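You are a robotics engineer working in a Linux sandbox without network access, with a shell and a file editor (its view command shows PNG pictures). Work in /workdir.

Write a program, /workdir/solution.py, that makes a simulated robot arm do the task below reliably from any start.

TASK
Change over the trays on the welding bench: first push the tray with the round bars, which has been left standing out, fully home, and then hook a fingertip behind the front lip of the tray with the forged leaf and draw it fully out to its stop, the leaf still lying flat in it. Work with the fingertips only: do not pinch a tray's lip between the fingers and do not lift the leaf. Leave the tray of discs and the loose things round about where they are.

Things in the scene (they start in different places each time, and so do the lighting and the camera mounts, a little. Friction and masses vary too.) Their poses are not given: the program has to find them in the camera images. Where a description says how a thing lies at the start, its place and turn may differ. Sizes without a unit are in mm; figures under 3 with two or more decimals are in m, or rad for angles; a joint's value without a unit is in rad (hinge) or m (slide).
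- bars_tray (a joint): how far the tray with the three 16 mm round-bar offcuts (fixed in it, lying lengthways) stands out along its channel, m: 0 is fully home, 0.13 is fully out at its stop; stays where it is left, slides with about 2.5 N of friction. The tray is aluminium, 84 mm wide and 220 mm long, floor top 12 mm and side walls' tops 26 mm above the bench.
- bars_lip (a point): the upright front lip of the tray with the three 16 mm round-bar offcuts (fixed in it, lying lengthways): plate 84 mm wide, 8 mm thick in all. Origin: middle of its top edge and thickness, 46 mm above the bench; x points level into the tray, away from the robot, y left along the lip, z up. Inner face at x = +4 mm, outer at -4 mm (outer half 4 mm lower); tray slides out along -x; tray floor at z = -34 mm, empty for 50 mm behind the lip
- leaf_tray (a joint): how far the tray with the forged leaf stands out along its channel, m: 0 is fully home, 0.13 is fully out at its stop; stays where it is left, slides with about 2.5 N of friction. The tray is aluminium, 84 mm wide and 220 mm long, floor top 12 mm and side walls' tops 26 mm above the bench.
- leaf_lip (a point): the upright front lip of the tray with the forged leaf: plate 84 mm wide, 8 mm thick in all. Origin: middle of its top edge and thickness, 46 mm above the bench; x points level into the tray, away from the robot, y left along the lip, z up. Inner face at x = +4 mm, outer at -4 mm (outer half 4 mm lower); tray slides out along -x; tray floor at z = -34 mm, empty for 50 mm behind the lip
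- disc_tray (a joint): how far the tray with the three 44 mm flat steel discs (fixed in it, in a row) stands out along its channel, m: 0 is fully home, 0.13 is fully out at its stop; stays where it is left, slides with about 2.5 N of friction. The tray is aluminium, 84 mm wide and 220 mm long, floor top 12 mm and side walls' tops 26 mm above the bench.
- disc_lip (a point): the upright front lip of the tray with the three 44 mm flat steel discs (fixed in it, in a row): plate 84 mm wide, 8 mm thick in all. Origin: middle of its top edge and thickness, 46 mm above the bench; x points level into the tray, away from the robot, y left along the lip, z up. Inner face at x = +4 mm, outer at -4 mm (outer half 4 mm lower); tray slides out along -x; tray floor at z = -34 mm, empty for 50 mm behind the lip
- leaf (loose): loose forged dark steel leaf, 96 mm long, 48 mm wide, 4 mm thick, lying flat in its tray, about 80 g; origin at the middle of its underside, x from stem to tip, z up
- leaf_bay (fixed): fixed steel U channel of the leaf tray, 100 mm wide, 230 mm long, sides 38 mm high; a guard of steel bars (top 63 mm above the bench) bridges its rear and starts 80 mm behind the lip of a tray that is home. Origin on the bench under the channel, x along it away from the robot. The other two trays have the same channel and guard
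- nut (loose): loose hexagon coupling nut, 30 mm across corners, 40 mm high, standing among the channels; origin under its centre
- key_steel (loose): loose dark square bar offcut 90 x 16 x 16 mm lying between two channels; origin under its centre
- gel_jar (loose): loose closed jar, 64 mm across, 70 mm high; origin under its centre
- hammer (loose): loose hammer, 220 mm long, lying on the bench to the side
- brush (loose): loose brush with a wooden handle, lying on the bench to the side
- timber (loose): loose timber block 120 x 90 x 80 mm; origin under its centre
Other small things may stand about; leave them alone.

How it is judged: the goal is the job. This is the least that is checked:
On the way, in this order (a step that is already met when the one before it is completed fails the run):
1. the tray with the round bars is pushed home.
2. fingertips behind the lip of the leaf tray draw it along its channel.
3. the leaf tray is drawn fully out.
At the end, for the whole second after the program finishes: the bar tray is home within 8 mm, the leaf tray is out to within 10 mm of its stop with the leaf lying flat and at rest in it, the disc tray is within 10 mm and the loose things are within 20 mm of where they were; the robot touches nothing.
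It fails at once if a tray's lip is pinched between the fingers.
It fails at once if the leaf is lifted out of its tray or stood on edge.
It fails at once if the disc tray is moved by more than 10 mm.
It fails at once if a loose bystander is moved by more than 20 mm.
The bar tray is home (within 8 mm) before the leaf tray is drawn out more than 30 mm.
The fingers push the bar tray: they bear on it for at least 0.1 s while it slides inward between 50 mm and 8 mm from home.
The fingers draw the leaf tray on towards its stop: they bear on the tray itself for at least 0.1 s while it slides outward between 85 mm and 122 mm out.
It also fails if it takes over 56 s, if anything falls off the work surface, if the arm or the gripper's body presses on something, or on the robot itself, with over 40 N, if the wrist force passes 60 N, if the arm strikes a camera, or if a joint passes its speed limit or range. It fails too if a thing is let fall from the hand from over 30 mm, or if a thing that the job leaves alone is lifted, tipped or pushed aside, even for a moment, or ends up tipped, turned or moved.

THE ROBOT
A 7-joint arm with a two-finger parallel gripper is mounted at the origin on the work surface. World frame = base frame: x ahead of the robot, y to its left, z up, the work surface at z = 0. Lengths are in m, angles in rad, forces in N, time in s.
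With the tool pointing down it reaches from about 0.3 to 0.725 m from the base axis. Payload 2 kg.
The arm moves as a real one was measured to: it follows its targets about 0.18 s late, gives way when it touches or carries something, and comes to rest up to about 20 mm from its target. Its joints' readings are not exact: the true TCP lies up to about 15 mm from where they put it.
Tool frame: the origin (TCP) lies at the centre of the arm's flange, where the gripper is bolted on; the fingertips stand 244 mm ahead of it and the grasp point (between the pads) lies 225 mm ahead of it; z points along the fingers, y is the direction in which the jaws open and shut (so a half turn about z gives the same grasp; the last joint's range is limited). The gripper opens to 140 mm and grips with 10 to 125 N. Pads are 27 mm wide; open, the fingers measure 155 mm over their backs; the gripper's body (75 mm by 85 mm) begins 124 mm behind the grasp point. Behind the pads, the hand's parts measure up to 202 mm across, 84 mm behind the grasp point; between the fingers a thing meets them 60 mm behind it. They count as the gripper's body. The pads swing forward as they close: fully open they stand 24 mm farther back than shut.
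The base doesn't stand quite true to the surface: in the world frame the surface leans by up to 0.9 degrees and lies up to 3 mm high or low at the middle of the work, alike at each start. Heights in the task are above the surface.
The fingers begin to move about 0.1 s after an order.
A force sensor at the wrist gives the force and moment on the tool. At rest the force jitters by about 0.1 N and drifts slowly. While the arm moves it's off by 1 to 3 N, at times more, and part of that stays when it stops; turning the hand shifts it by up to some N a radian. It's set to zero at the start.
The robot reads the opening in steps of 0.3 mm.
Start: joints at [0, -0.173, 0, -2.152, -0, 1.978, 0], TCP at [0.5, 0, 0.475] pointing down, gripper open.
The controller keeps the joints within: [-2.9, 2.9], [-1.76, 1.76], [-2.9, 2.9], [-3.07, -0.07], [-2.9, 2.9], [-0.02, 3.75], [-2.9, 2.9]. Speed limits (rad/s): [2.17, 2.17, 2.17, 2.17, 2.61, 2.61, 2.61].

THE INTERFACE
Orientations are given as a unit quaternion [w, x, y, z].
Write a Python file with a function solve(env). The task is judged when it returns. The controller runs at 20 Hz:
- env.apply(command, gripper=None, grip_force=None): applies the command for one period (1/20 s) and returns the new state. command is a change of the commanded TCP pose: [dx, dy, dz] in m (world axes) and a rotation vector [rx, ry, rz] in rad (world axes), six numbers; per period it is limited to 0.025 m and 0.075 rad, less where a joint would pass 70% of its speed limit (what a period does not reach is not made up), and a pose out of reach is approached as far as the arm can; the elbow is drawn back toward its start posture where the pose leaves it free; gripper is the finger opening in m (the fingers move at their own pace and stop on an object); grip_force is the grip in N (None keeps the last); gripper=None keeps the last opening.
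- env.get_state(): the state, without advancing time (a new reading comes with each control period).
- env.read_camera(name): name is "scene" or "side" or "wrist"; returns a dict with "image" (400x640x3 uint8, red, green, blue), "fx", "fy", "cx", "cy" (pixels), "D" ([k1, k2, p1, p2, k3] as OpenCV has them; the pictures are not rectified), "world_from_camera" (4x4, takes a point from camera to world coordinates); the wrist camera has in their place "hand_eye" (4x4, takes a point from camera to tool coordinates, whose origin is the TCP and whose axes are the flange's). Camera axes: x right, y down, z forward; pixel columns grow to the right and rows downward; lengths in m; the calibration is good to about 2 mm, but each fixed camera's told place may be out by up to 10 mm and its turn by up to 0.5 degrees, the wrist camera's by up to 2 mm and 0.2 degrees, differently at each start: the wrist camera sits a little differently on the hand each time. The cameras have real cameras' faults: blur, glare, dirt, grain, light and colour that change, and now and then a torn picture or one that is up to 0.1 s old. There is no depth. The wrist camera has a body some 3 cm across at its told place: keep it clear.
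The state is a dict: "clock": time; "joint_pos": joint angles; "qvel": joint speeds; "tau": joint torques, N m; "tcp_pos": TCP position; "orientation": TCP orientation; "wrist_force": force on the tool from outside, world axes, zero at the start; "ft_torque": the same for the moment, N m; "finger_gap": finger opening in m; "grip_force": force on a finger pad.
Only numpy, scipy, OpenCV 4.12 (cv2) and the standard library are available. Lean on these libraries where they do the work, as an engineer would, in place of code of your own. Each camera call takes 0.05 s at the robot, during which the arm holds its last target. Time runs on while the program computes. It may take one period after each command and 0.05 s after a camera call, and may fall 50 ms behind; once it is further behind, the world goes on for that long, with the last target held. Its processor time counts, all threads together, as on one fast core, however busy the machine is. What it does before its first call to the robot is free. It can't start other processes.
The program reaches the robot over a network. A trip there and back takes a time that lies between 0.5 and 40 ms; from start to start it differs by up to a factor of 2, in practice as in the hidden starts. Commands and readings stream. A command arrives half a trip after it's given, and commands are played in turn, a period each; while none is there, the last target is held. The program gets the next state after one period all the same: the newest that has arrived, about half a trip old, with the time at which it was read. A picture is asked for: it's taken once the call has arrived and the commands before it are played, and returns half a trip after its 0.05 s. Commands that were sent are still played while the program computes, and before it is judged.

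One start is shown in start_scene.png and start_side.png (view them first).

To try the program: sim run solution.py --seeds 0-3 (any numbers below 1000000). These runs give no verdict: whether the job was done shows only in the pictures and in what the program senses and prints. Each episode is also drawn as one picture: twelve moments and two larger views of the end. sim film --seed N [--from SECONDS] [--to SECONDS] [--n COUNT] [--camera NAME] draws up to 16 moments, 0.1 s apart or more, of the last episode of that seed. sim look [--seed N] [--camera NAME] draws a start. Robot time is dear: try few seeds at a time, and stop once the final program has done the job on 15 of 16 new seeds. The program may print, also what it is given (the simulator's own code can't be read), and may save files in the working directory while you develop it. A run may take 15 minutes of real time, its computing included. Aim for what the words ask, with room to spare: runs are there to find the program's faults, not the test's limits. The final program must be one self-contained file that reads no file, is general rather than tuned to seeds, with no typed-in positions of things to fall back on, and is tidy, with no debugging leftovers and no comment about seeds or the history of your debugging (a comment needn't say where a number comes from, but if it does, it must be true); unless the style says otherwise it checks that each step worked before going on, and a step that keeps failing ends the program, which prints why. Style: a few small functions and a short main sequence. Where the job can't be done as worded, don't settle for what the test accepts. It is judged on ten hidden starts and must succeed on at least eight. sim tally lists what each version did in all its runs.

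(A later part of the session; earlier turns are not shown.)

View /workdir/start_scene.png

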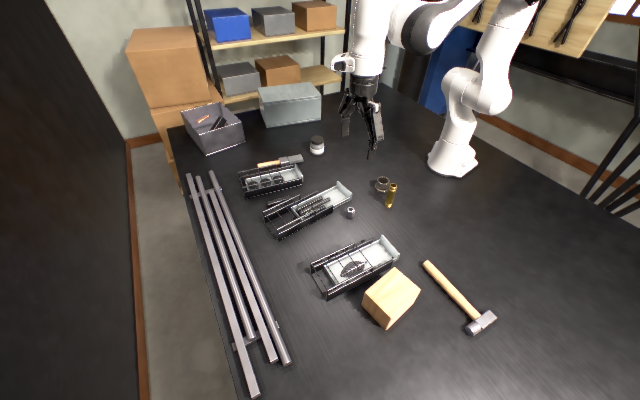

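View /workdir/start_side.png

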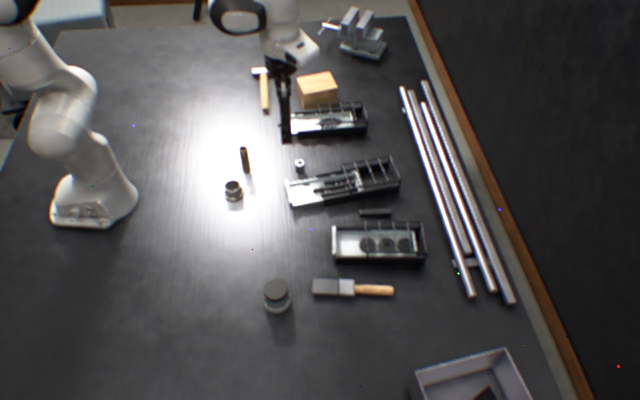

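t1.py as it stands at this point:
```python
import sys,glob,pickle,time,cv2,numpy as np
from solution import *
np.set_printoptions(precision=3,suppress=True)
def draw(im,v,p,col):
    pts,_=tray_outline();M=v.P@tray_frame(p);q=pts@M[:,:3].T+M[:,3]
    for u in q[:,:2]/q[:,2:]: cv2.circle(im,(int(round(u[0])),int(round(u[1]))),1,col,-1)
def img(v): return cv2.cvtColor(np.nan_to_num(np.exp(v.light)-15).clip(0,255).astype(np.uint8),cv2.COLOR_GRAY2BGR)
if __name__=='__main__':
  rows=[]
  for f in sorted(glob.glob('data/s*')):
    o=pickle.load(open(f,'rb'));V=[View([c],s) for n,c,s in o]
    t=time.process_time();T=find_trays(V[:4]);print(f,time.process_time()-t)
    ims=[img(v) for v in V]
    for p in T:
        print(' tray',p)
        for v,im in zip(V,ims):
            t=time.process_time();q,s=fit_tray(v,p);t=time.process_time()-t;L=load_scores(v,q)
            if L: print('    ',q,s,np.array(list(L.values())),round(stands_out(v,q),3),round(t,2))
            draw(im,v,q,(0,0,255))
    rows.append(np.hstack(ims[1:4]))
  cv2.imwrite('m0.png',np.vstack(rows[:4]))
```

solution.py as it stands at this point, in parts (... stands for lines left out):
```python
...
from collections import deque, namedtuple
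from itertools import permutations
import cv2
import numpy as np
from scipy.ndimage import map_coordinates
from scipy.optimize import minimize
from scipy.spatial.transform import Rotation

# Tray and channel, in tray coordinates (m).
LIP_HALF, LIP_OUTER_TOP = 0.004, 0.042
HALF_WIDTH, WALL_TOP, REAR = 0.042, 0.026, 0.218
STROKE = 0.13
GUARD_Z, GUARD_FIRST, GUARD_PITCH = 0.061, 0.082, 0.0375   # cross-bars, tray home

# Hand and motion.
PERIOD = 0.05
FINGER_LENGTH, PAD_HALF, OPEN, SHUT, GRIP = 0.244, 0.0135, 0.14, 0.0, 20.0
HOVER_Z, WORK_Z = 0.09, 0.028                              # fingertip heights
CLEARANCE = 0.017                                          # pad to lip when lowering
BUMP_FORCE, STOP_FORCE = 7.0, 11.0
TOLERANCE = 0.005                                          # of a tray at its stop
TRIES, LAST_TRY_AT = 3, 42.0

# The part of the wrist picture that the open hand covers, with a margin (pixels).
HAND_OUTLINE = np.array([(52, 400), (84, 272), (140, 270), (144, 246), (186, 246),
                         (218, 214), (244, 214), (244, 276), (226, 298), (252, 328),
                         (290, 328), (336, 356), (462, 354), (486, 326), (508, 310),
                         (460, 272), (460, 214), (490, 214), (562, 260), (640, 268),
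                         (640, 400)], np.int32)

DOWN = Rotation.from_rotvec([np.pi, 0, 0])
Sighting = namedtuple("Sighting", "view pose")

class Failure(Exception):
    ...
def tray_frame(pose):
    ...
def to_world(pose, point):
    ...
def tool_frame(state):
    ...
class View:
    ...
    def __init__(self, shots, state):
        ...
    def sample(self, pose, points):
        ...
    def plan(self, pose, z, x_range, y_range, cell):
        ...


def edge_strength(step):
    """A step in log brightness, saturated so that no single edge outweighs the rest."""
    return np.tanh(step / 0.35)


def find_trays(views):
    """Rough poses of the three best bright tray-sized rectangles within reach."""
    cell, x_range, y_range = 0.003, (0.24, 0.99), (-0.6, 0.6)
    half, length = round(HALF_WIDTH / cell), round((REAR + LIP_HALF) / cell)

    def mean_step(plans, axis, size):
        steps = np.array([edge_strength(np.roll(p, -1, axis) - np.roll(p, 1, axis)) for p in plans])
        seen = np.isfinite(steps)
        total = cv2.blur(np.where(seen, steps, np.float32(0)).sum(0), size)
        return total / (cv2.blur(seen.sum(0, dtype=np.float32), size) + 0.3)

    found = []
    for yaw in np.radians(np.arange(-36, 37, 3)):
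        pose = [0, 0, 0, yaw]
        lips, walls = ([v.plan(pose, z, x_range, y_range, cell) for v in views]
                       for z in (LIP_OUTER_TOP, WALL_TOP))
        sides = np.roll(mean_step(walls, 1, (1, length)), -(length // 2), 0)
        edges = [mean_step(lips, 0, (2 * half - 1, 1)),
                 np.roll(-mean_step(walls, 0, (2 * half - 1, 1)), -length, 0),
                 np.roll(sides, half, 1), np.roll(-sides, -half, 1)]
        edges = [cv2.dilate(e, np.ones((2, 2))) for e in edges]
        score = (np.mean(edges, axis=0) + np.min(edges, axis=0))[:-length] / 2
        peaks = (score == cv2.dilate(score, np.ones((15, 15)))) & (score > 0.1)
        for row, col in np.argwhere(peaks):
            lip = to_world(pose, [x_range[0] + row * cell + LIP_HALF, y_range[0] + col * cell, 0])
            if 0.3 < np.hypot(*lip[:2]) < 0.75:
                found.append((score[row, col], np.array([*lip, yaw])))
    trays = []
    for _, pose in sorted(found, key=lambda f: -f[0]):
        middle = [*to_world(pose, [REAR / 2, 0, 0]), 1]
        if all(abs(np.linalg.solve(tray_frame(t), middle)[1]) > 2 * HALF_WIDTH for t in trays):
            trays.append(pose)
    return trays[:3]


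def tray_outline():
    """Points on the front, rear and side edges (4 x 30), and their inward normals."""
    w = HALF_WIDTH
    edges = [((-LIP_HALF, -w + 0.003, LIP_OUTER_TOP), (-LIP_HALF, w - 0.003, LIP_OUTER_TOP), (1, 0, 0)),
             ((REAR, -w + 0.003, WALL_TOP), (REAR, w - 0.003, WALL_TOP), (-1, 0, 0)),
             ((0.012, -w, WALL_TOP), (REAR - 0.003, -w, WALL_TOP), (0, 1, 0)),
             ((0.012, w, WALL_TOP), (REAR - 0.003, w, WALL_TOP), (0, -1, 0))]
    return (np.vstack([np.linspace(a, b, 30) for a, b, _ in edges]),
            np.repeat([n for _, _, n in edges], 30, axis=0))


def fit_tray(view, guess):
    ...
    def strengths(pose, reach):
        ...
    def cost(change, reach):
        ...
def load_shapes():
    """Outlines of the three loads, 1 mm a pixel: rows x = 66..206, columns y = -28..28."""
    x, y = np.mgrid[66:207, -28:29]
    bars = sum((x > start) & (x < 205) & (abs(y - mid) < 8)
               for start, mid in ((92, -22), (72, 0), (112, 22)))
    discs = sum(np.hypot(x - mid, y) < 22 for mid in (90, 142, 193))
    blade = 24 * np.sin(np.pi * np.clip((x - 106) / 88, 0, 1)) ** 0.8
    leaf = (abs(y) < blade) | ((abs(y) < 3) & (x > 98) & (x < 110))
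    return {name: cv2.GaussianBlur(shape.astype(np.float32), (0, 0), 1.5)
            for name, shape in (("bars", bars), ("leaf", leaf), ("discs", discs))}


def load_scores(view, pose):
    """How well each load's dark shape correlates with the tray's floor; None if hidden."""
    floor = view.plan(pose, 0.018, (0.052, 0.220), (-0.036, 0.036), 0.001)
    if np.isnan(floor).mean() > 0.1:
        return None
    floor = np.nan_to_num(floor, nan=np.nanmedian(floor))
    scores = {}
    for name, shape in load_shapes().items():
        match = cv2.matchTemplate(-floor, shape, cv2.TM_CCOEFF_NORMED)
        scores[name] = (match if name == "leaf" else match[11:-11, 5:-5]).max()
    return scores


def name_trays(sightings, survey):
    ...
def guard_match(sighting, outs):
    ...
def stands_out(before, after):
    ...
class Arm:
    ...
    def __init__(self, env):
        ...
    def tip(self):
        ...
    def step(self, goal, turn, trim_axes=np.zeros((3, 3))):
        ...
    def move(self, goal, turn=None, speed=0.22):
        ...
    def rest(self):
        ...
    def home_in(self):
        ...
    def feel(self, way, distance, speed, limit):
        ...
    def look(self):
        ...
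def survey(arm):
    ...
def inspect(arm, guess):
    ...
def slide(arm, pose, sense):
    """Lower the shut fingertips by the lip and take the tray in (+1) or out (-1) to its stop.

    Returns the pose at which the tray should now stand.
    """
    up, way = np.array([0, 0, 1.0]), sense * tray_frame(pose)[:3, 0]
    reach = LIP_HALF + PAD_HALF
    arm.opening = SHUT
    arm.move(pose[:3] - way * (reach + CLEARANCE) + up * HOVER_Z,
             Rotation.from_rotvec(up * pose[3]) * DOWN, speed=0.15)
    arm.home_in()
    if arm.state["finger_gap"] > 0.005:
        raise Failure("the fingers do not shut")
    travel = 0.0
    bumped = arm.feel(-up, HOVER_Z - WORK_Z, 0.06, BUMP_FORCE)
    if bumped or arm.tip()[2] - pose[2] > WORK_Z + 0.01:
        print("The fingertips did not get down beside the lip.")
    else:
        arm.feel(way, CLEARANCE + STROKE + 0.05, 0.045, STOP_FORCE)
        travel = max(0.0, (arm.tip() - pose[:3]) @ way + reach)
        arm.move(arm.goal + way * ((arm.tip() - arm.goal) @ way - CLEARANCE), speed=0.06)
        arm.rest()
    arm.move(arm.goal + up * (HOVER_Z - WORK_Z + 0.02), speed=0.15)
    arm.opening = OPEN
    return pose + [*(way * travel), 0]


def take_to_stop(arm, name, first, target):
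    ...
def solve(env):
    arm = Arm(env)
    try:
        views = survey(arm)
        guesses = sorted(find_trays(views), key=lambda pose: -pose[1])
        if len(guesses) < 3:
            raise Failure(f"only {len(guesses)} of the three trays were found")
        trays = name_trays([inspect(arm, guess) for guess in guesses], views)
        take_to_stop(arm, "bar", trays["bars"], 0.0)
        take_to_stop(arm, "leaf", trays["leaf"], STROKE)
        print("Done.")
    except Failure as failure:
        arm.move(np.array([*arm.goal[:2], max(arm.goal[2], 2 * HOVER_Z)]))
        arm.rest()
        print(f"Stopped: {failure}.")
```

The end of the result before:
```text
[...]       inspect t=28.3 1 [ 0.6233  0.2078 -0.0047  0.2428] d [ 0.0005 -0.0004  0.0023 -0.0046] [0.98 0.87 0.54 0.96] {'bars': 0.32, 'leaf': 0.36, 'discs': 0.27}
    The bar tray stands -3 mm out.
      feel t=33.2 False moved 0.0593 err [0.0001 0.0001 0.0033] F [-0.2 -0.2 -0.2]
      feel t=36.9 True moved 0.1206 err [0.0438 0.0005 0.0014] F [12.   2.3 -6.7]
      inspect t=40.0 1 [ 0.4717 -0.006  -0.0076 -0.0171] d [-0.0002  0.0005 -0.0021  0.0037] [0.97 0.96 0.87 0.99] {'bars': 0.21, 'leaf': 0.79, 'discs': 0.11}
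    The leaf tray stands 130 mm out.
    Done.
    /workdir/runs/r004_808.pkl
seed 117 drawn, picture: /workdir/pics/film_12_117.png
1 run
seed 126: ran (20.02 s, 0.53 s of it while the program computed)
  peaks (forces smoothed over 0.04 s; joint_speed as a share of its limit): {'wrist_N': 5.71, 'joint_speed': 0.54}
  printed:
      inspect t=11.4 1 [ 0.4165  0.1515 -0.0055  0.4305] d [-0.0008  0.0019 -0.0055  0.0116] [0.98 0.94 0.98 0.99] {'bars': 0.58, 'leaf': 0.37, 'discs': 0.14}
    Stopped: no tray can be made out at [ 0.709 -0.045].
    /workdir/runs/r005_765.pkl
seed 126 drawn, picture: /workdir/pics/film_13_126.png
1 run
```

```bash
cd /workdir; cat > show.py <<'E'
from t1 import *
L=pickle.load(open(glob.glob('runs/r%03d*'%int(sys.argv[1]))[0],'rb'))
V=[View(*v) for v in L['views']];ims=[img(v) for v in V]
T=find_trays(V[:6]);print(T)
for v,im in zip(V[:6],ims):
    for p in T: draw(im,v,p,(0,0,255))
for i,g,p in L['fits']: draw(ims[i],V[i],p,(0,255,0))
while len(ims)%3: ims.append(ims[0]*0)
cv2.imwrite(sys.argv[2],np.vstack([np.hstack(ims[i:i+3]) for i in range(0,len(ims),3)]))
E
python3 show.py 5 m0.png; python3 show.py 3 m1.png;python3 show.py 4 m2.png
```

View /workdir/m0.png

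View /workdir/m1.png

View /workdir/m2.png

```text
[array([0.417, 0.15 , 0.   , 0.419]), array([ 0.594, -0.251,  0.   ,  0.052]), array([ 0.709, -0.045,  0.   , -0.471])]
[array([0.456, 0.202, 0.   , 0.314]), array([ 0.571, -0.048,  0.   ,  0.   ]), array([ 0.609, -0.301,  0.   , -0.367])]
[array([ 0.567, -0.207,  0.   , -0.052]), array([ 0.574, -0.012,  0.   ,  0.   ]), array([0.509, 0.179, 0.   , 0.209])]
```

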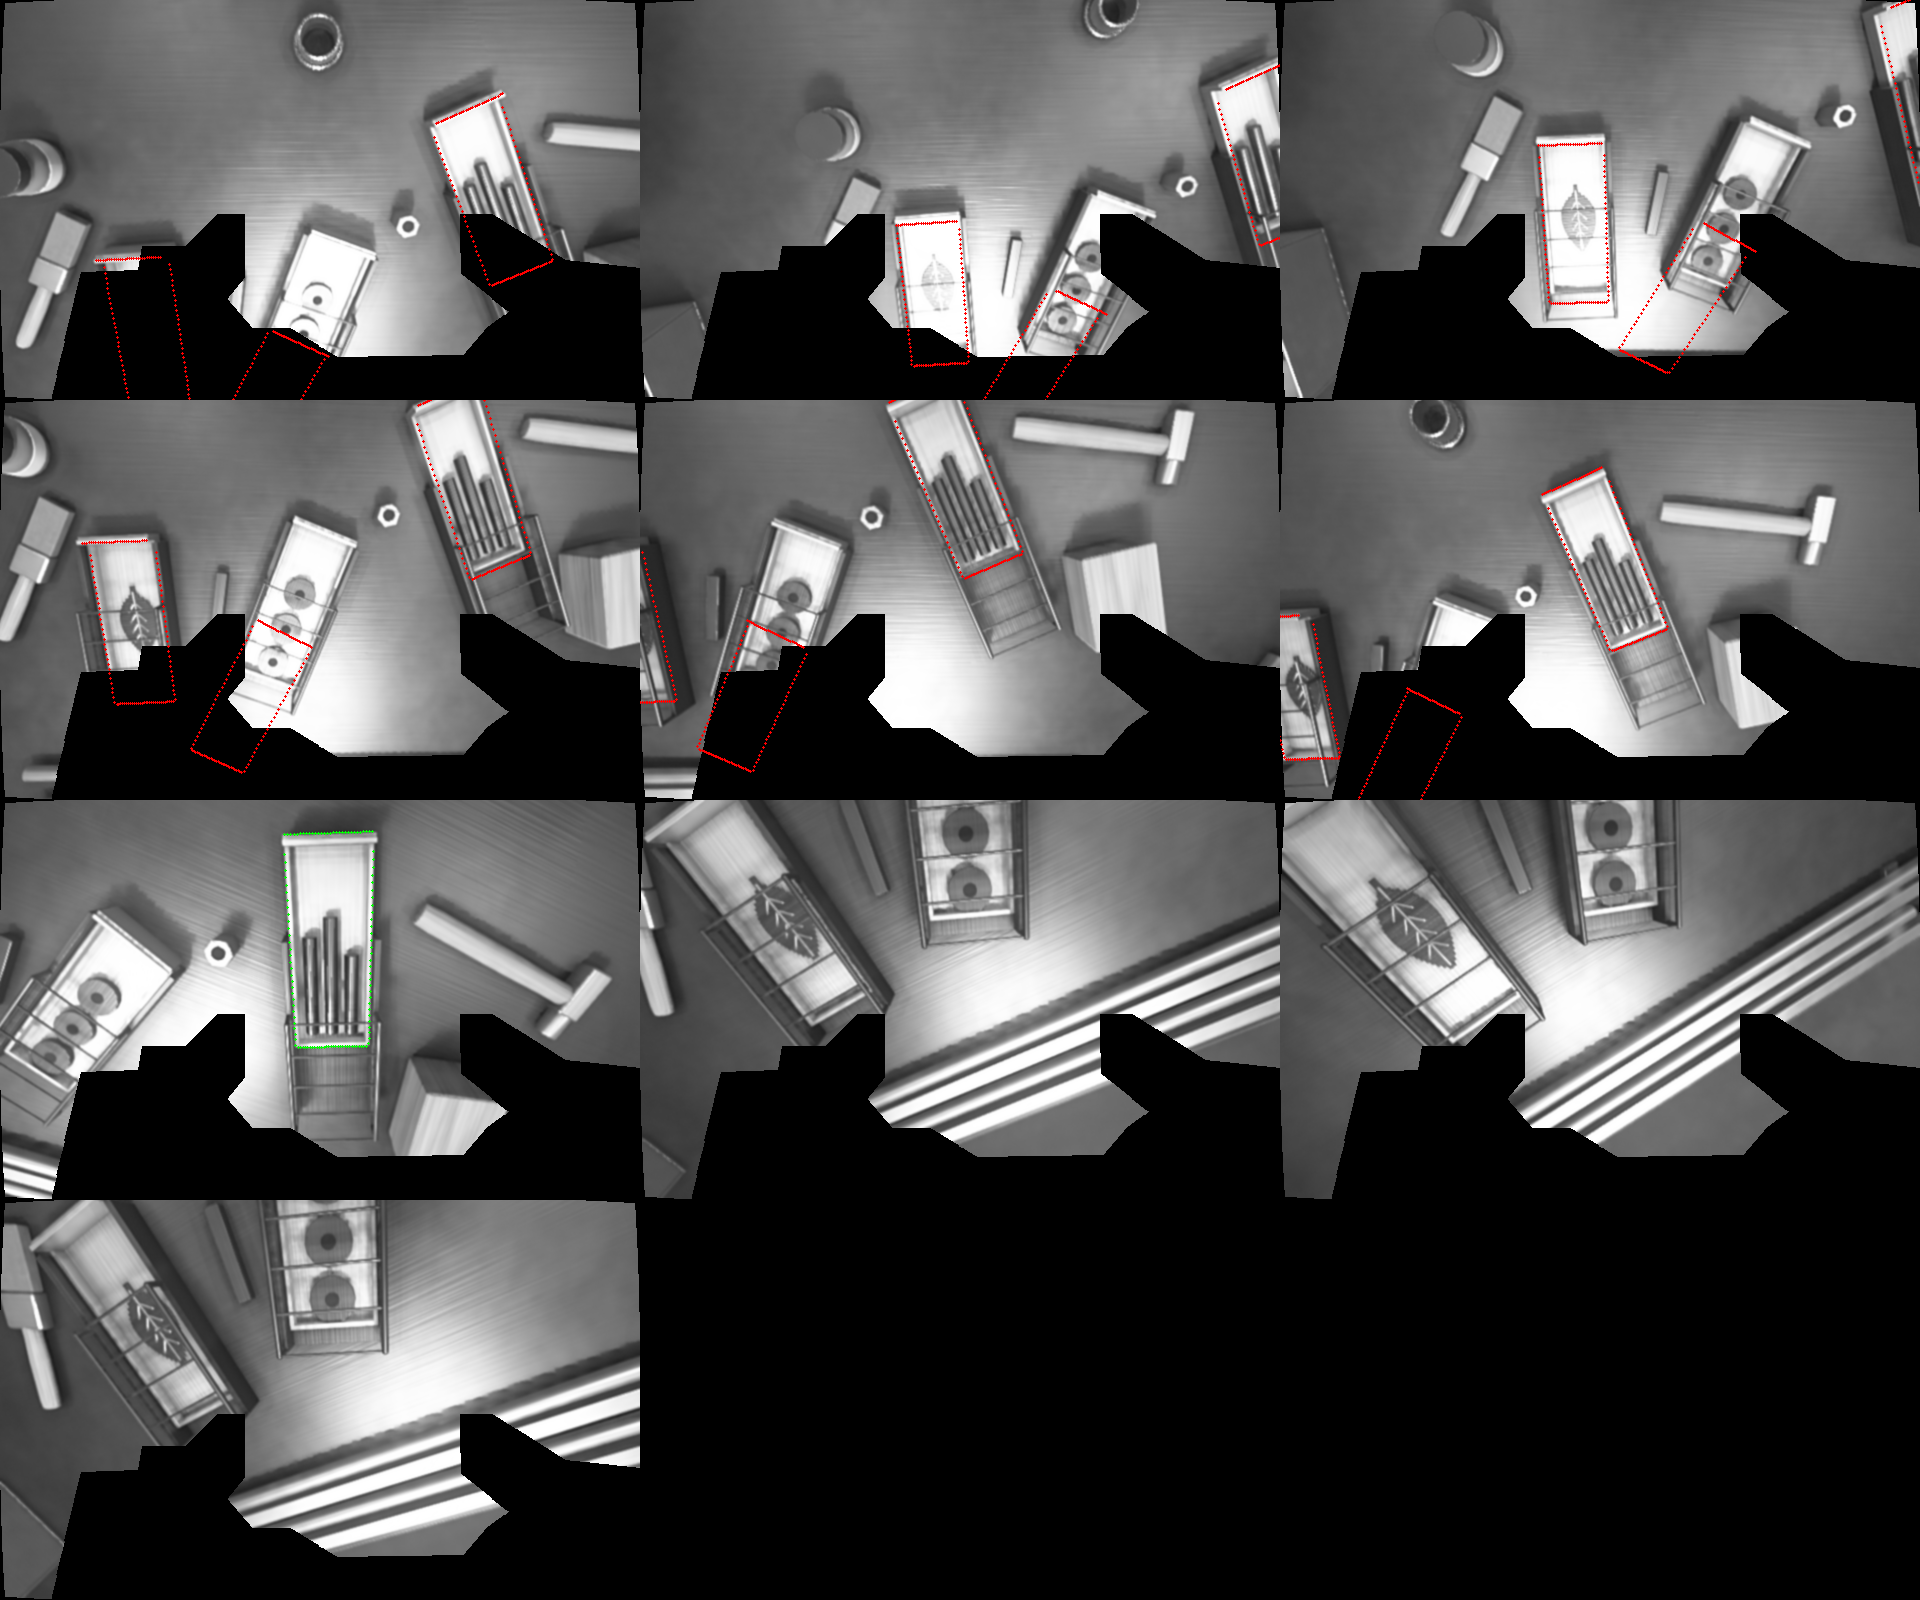

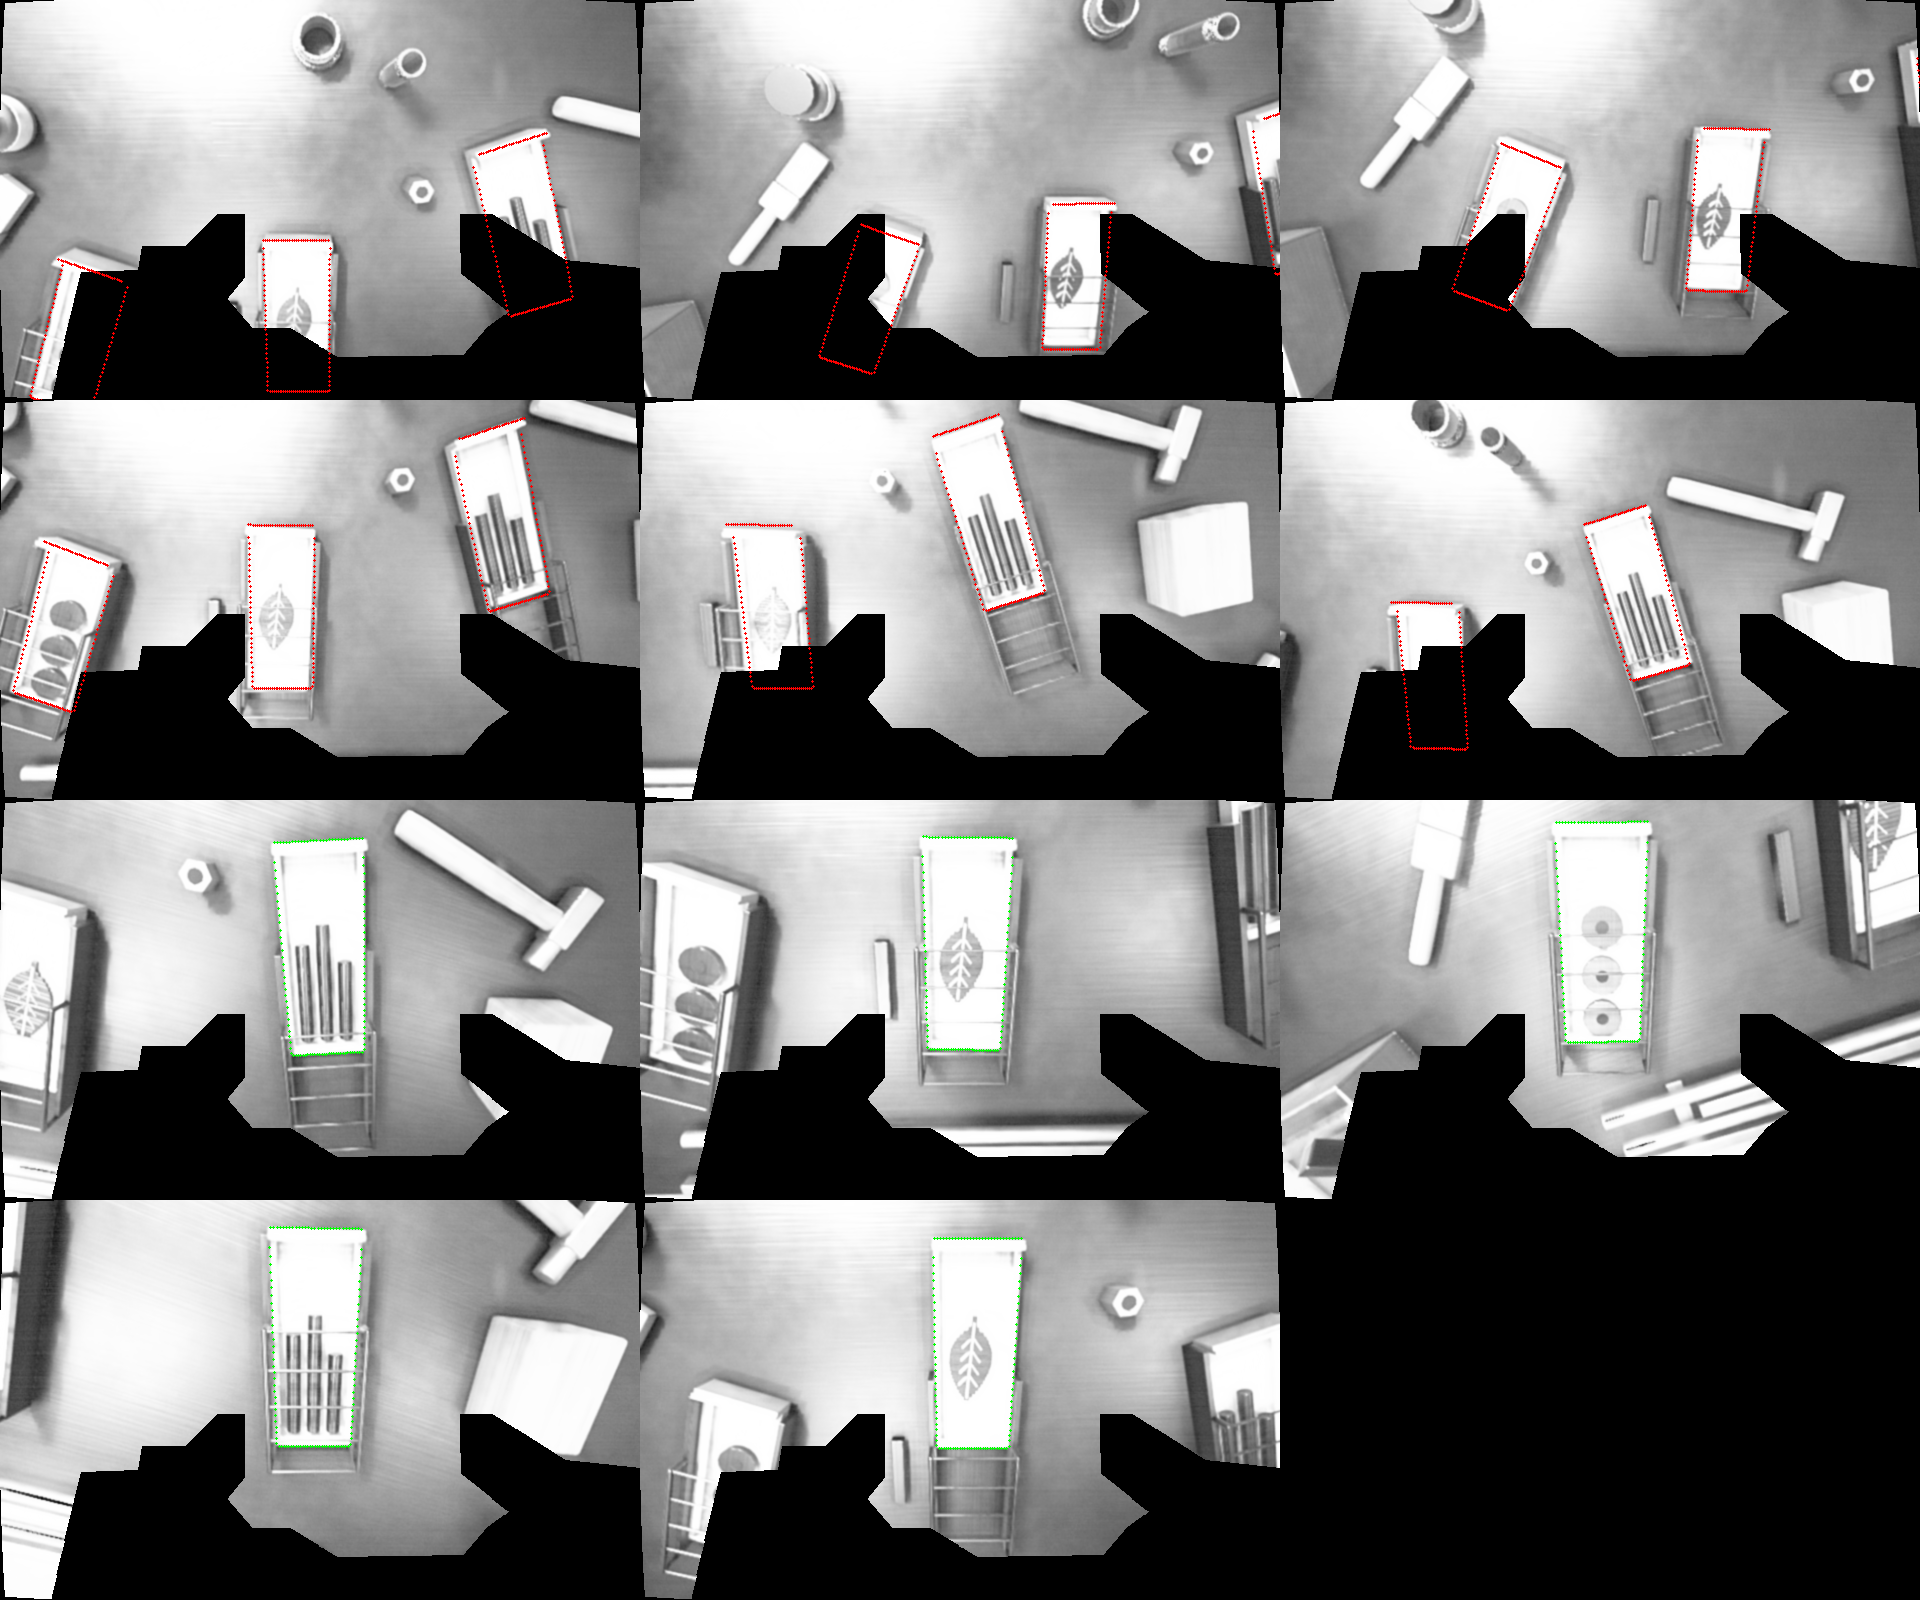

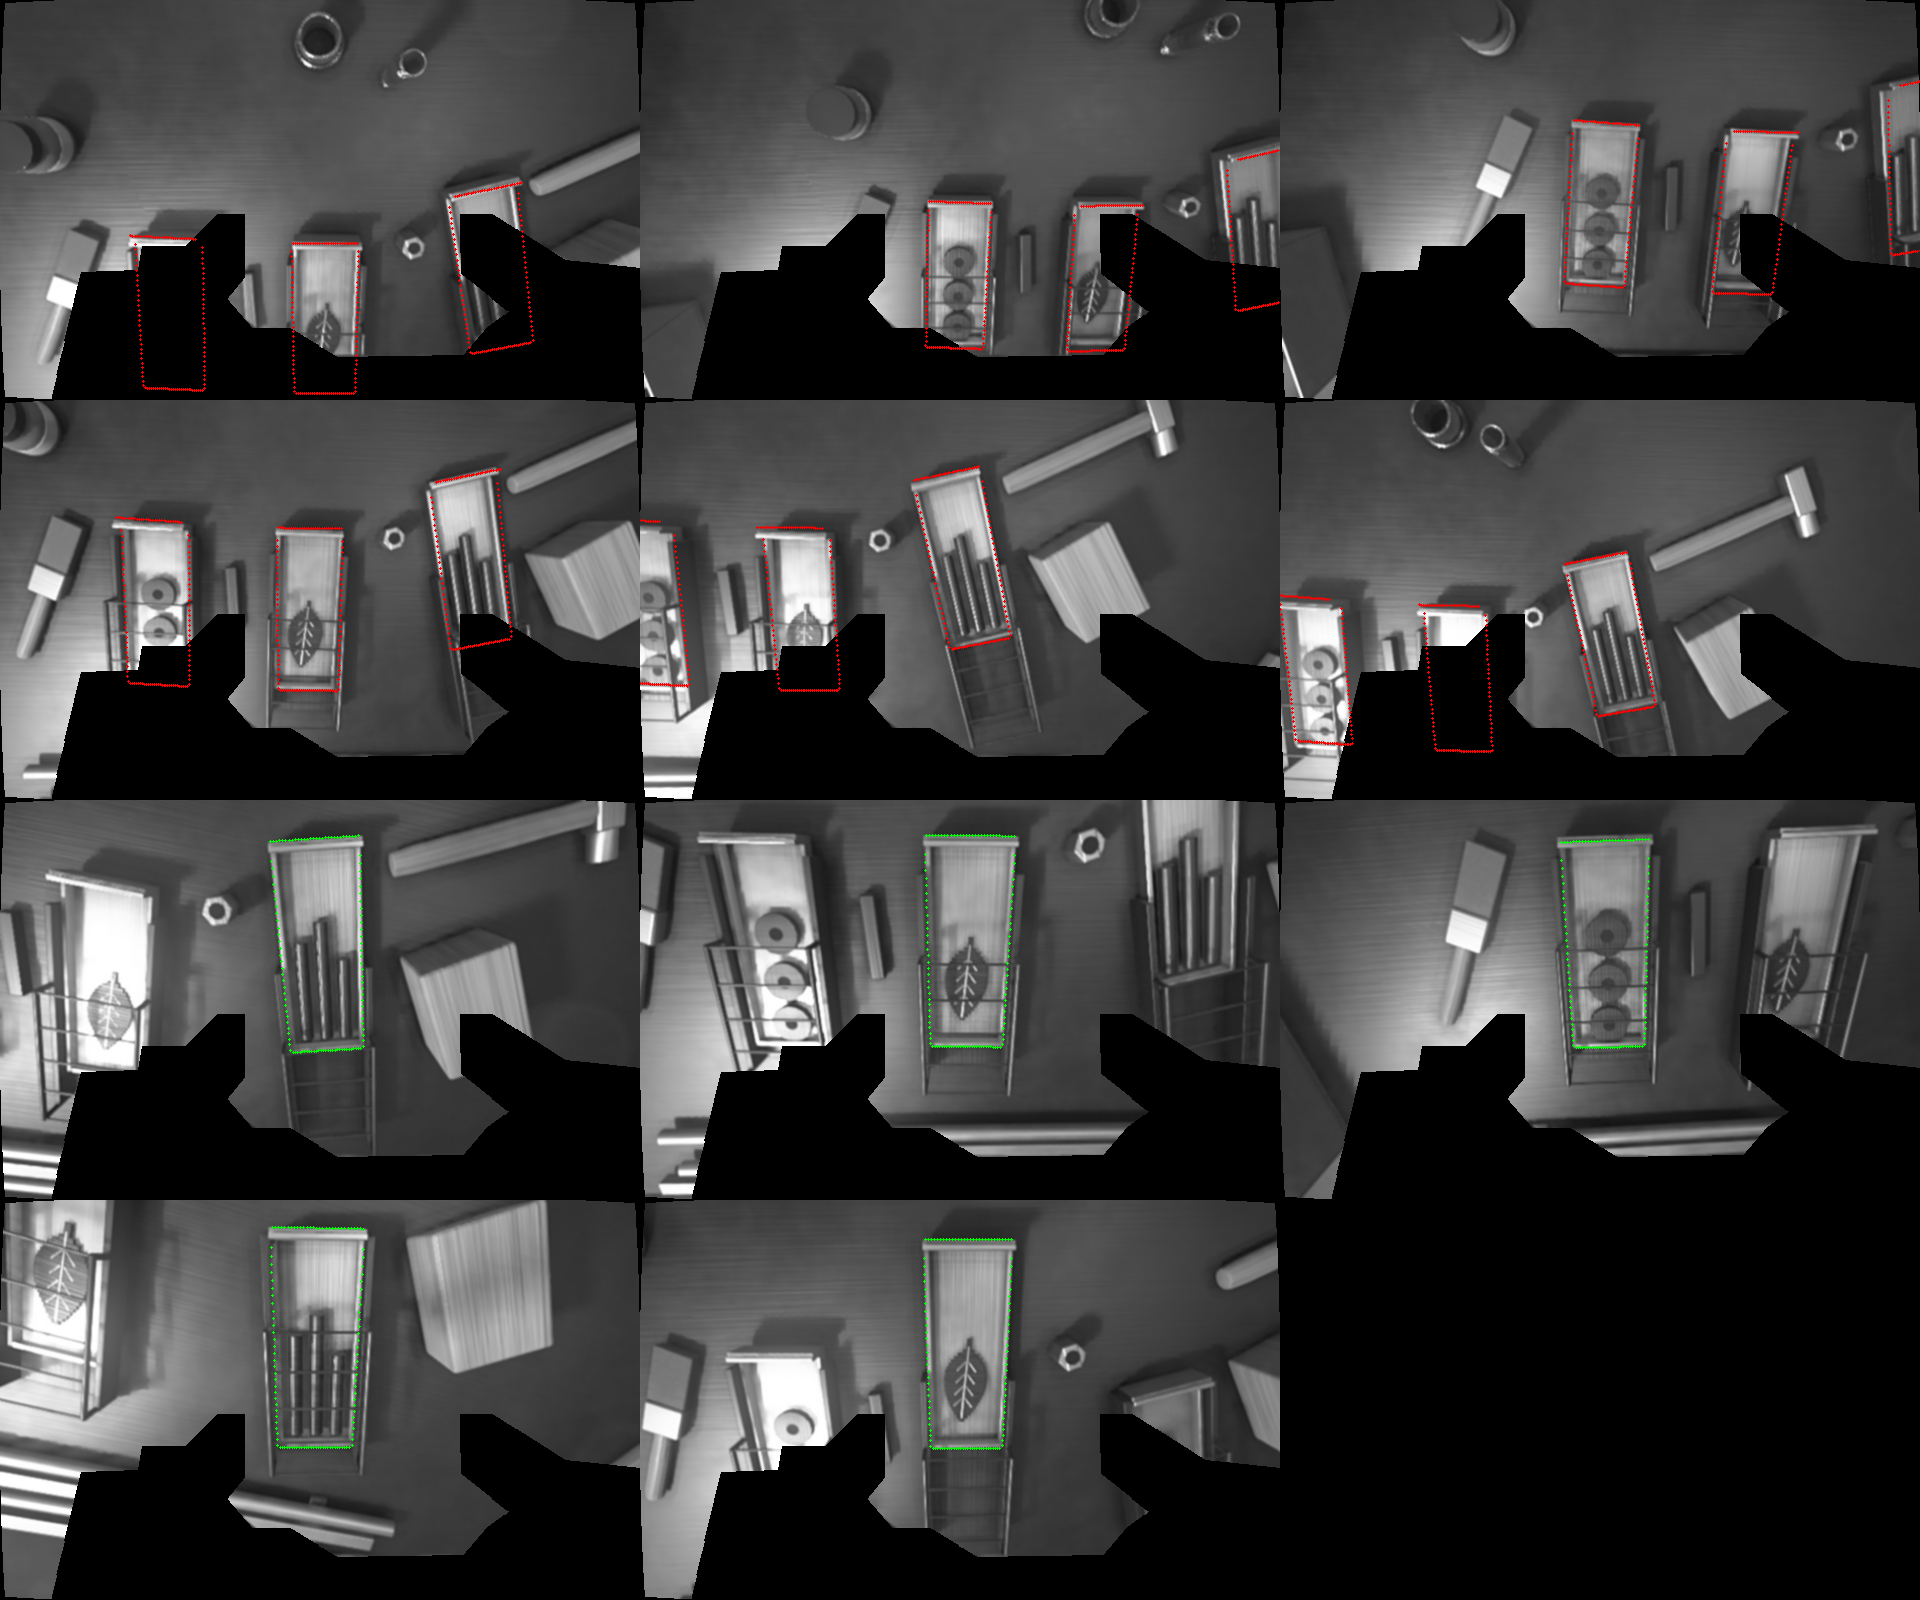

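```bash
cd /workdir; python3 - <<'E'
s=open('solution.py').read()
s=s.replace("(290, 328), (336, 356), (462, 354), (486, 326)","(290, 326), (326, 346), (466, 346), (486, 326)")
a=s.index('def find_trays');b=s.index('def tray_outline')
s=s[:a]+'''def rectangle_scores(view, yaw, x_range, y_range, cell):
    """For each cell of a turned grid, how well a tray with its front edge there is outlined."""
    half, length = round(HALF_WIDTH / cell), round((REAR + LIP_HALF) / cell)
    lips, walls = (view.plan([0, 0, 0, yaw], z, x_range, y_range, cell)
                   for z in (LIP_OUTER_TOP, WALL_TOP))

    def mean_step(plan, axis, size):
        step = edge_strength(np.roll(plan, -1, axis) - np.roll(plan, 1, axis))
        return cv2.blur(cv2.patchNaNs(step, 0), size)

    across = (2 * half - 1, 1)
    sides = np.roll(mean_step(walls, 1, (1, length)), -(length // 2), 0)
    edges = [mean_step(lips, 0, across), np.roll(-mean_step(walls, 0, across), -length, 0),
             np.roll(sides, half, 1), np.roll(-sides, -half, 1)]
    edges = [cv2.dilate(e, np.ones((2, 2))) for e in edges]
    return (0.7 * np.mean(edges, axis=0) + 0.3 * np.min(edges, axis=0))[:-length]


def find_trays(views):
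    """Rough poses of the three best bright tray-sized rectangles within reach."""
    cell, x_range, y_range = 0.003, (0.21, 0.99), (-0.6, 0.6)
    found = []
    for yaw in np.radians(np.arange(-36, 37, 3)):
        scores = np.array([rectangle_scores(v, yaw, x_range, y_range, cell) for v in views])
        best = scores.max(axis=0)
        peaks = (best == cv2.dilate(best, np.ones((9, 9)))) & (best > 0.2)
        for row, col in np.argwhere(peaks):
            lip = to_world([0, 0, 0, yaw], [x_range[0] + row * cell + LIP_HALF,
                                            y_range[0] + col * cell, 0])
            # The views disagree by some mm, so each is asked for its best score nearby.
            nearby = scores[:, max(row - 3, 0):row + 4, max(col - 3, 0):col + 4].max(axis=(1, 2))
            if 0.3 < np.hypot(*lip[:2]) < 0.725:
                found.append((np.sort(nearby)[-3:].mean(), np.array([*lip, yaw])))
    trays = []
    for _, pose in sorted(found, key=lambda f: -f[0]):
        middle = [*to_world(pose, [REAR / 2, 0, 0]), 1]
        if all(abs(np.linalg.solve(tray_frame(t), middle)[1]) > 2 * HALF_WIDTH for t in trays):
            trays.append(pose)
    return trays[:3]


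'''+s[b:]
s=s.replace("(0, 0), 1.5)","(0, 0), LOAD_BLUR)").replace("    floor = np.nan_to_num(floor, nan=np.nanmedian(floor))\n","    floor = cv2.GaussianBlur(np.nan_to_num(floor, nan=np.nanmedian(floor)), (0, 0), LOAD_BLUR)\n")
s=s.replace("\n# Hand and motion.","LOAD_BLUR = 3.0                                            # mm, evens out highlights\n\n# Hand and motion.")
s=s.replace("0.061, 0.082, 0.0375","0.061, 0.080, 0.0375")
s=s.replace('''    arm.move(pose[:3] - way * (reach + CLEARANCE) + up * HOVER_Z,
             Rotation.from_rotvec(up * pose[3]) * DOWN, speed=0.15)
''','''    spot = pose[:3] - way * (reach + CLEARANCE)
    arm.move(spot + up * TRAVEL_Z, Rotation.from_rotvec(up * pose[3]) * DOWN)
    arm.move(spot + up * HOVER_Z)
''')
s=s.replace("HOVER_Z, WORK_Z = 0.09, 0.028                              #","TRAVEL_Z, HOVER_Z, WORK_Z = 0.13, 0.08, 0.028              #")
s=s.replace("arm.goal + up * (HOVER_Z - WORK_Z + 0.02), speed=0.15","arm.goal + up * (TRAVEL_Z - WORK_Z), speed=0.15").replace("2 * HOVER_Z","TRAVEL_Z")
open('solution.py','w').write(s)
E
cat > t2.py <<'E'
from t1 import *
import solution as S, re
src=open('solution.py').read().replace("return trays[:3]","return trays[:3],found");G={};exec(src,G)
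sets=[(f,[View([c],s) for n,c,s in pickle.load(open(f,'rb'))][:4],None) for f in sorted(glob.glob('data/s*'))]
for f in sorted(glob.glob('runs/*')):
    L=pickle.load(open(f,'rb'));V=[View(*v) for v in L['views']];sets.append((f,V[:6],[Sighting(V[i],p) for i,g,p in L['fits']]))
for f,V,F in sets:
    t=time.process_time();T,found=G['find_trays'](V);t=time.process_time()-t
    sc=[max(s for s,p in found if p is q) for q in T]
    false=max((s for s,p in found if all(np.linalg.norm(p[:2]-q[:2])>.022 or abs(p[3]-q[3])>.15 for q in T)),default=0)
    print(f,round(t,2),np.array(sc),'false %.2f'%false,*[q[[0,1,3]] for q in T])
    if F and len(F)>=5:
        print('     err',*[min((p.pose-q for q in T),key=np.linalg.norm)[[0,1,3]] for p in F[:3]])
        for b in ([1.5,3,4.5] if len(sys.argv)>1 else [S.LOAD_BLUR]):
            S.LOAD_BLUR=b;print('    ',b,*[np.array(list(load_scores(*x).values())).round(2) for x in F[:3]])
        for x in F[3:]:
            y=min(F[:3],key=lambda y:abs(np.linalg.solve(tray_frame(y.pose),[*x.pose[:3],1])[1]))
            d=np.linalg.solve(tray_frame(y.pose),[*x.pose[:3],1])[0]
            o=np.arange(-.01,.14,.001);o=o[abs(o+d-.065)<.075];m=guard_match(x,o)+guard_match(y,o+d);k=m.argmax()
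            print('      out %.3f'%stands_out(y,x),'moved %.3f'%d,'peak %.2f'%m[k],'rival %.2f'%m[abs(o-o[k])>.005].max())
E
python3 t2.py b
```

```text
data/s1_916167.pkl 0.4 [0.766 0.564 0.539] false 0.35 [ 0.511 -0.026  0.314] [0.58  0.17  0.314] [ 0.606 -0.206 -0.052]
data/s2_488950.pkl 0.39 [0.587 0.572 0.534] false 0.33 [ 0.429  0.258 -0.314] [ 0.582 -0.064 -0.105] [ 0.579 -0.199 -0.052]
data/s3_488786.pkl 0.41 [0.852 0.646 0.557] false 0.40 [ 0.49   0.098 -0.052] [ 0.59  -0.143 -0.262] [ 0.508  0.309 -0.209]
data/s4_958749.pkl 0.4 [0.794 0.464 0.46 ] false 0.45 [0.482 0.049 0.157] [0.578 0.232 0.052] [ 0.553 -0.299 -0.052]
data/s5_495051.pkl 0.4 [0.658 0.443 0.429] false 0.36 [ 0.513 -0.001  0.209] [ 0.551  0.268 -0.105] [ 0.375 -0.232  0.105]
data/s6_187482.pkl 0.38 [0.607 0.536 0.491] false 0.30 [ 0.462 -0.216 -0.157] [ 0.62  -0.007  0.052] [0.538 0.261 0.   ]
runs/r000_143.pkl 0.57 [0.671 0.583 0.563] false 0.34 [ 0.5   -0.26  -0.314] [ 0.604  0.149 -0.052] [ 0.537 -0.017  0.052]
     err [-0.003  0.005 -0.033] [-0.003  0.005 -0.031] [-0.008  0.008 -0.018]
     1.5 [0.05 0.41 0.95] [0.17 0.9  0.11] [0.8  0.5  0.11]
     3 [0.05 0.43 0.96] [0.22 0.93 0.1 ] [0.81 0.59 0.13]
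     4.5 [0.08 0.45 0.97] [0.28 0.95 0.09] [0.83 0.66 0.16]
      out -0.000 moved 0.063 peak 4.43 rival 3.04
      out 0.130 moved -0.108 peak 3.92 rival 1.30
runs/r001_698.pkl 0.55 [0.733 0.567 0.521] false 0.36 [ 0.531  0.274 -0.262] [ 0.571 -0.203 -0.262] [ 0.551  0.07  -0.052]
     err [ 0.     0.006 -0.004] [-0.002 -0.002  0.036] [-0.002  0.001  0.016]
     1.5 [0.79 0.47 0.02] [0.15 0.85 0.16] [-0.07  0.39  0.87]
     3 [0.85 0.55 0.02] [0.18 0.88 0.16] [-0.06  0.4   0.91]
     4.5 [0.87 0.62 0.06] [0.2  0.89 0.15] [-0.05  0.39  0.93]
      out -0.001 moved 0.088 peak 5.91 rival 5.03
      out 0.130 moved -0.105 peak 5.26 rival 1.44
runs/r002_784.pkl 0.55 [0.538 0.455 0.453] false 0.28 [ 0.554 -0.227 -0.052] [ 0.64  -0.036  0.   ] [ 0.599  0.212 -0.105]
     err [-0.001 -0.     0.031] [0.003 0.002 0.008] [-0.001 -0.     0.028]
     1.5 [0.14 0.86 0.15] [-0.02  0.36  0.85] [0.56 0.47 0.14]
     3 [0.19 0.89 0.16] [-0.03  0.38  0.89] [0.72 0.51 0.13]
     4.5 [0.26 0.9  0.15] [-0.04  0.38  0.92] [0.82 0.55 0.14]
      out -0.000 moved 0.070 peak 4.78 rival 3.71
      out 0.131 moved -0.105 peak 3.71 rival 2.00
runs/r003_350.pkl 0.56 [0.793 0.616 0.324] false 0.32 [0.456 0.202 0.314] [ 0.571 -0.051  0.   ] [ 0.609 -0.301 -0.367]
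     err [0.001 0.004 0.026] [ 0.003  0.006 -0.023] [-0.007  0.005  0.007]
     1.5 [0.8  0.43 0.07] [0.15 0.47 0.17] [0.14 0.28 0.64]
     3 [0.86 0.55 0.11] [0.17 0.54 0.18] [0.11 0.32 0.72]
     4.5 [0.86 0.64 0.14] [0.18 0.6  0.19] [0.07 0.34 0.8 ]
      out -0.001 moved 0.097 peak 5.59 rival 5.06
      out 0.131 moved -0.120 peak 4.57 rival 2.00
runs/r004_808.pkl 0.56 [0.723 0.603 0.594] false 0.36 [0.51  0.177 0.262] [ 0.567 -0.204 -0.052] [ 0.571 -0.015 -0.052]
     err [-0.     0.003 -0.014] [0.004 0.006 0.032] [ 0.005 -0.001  0.017]
     1.5 [0.4  0.39 0.3 ] [0.25 0.81 0.05] [-0.13  0.31  0.7 ]
     3 [0.57 0.46 0.31] [0.33 0.85 0.02] [-0.19  0.33  0.77]
     4.5 [0.72 0.51 0.28] [ 0.42  0.86 -0.01] [-0.22  0.33  0.84]
      out -0.001 moved 0.118 peak 3.53 rival 1.34
      out 0.132 moved -0.104 peak 3.89 rival 3.40
runs/r005_765.pkl 0.53 [0.613 0.563 0.446] false 0.29 [0.417 0.15  0.419] [ 0.569  0.006 -0.367] [ 0.588 -0.249  0.052]
```

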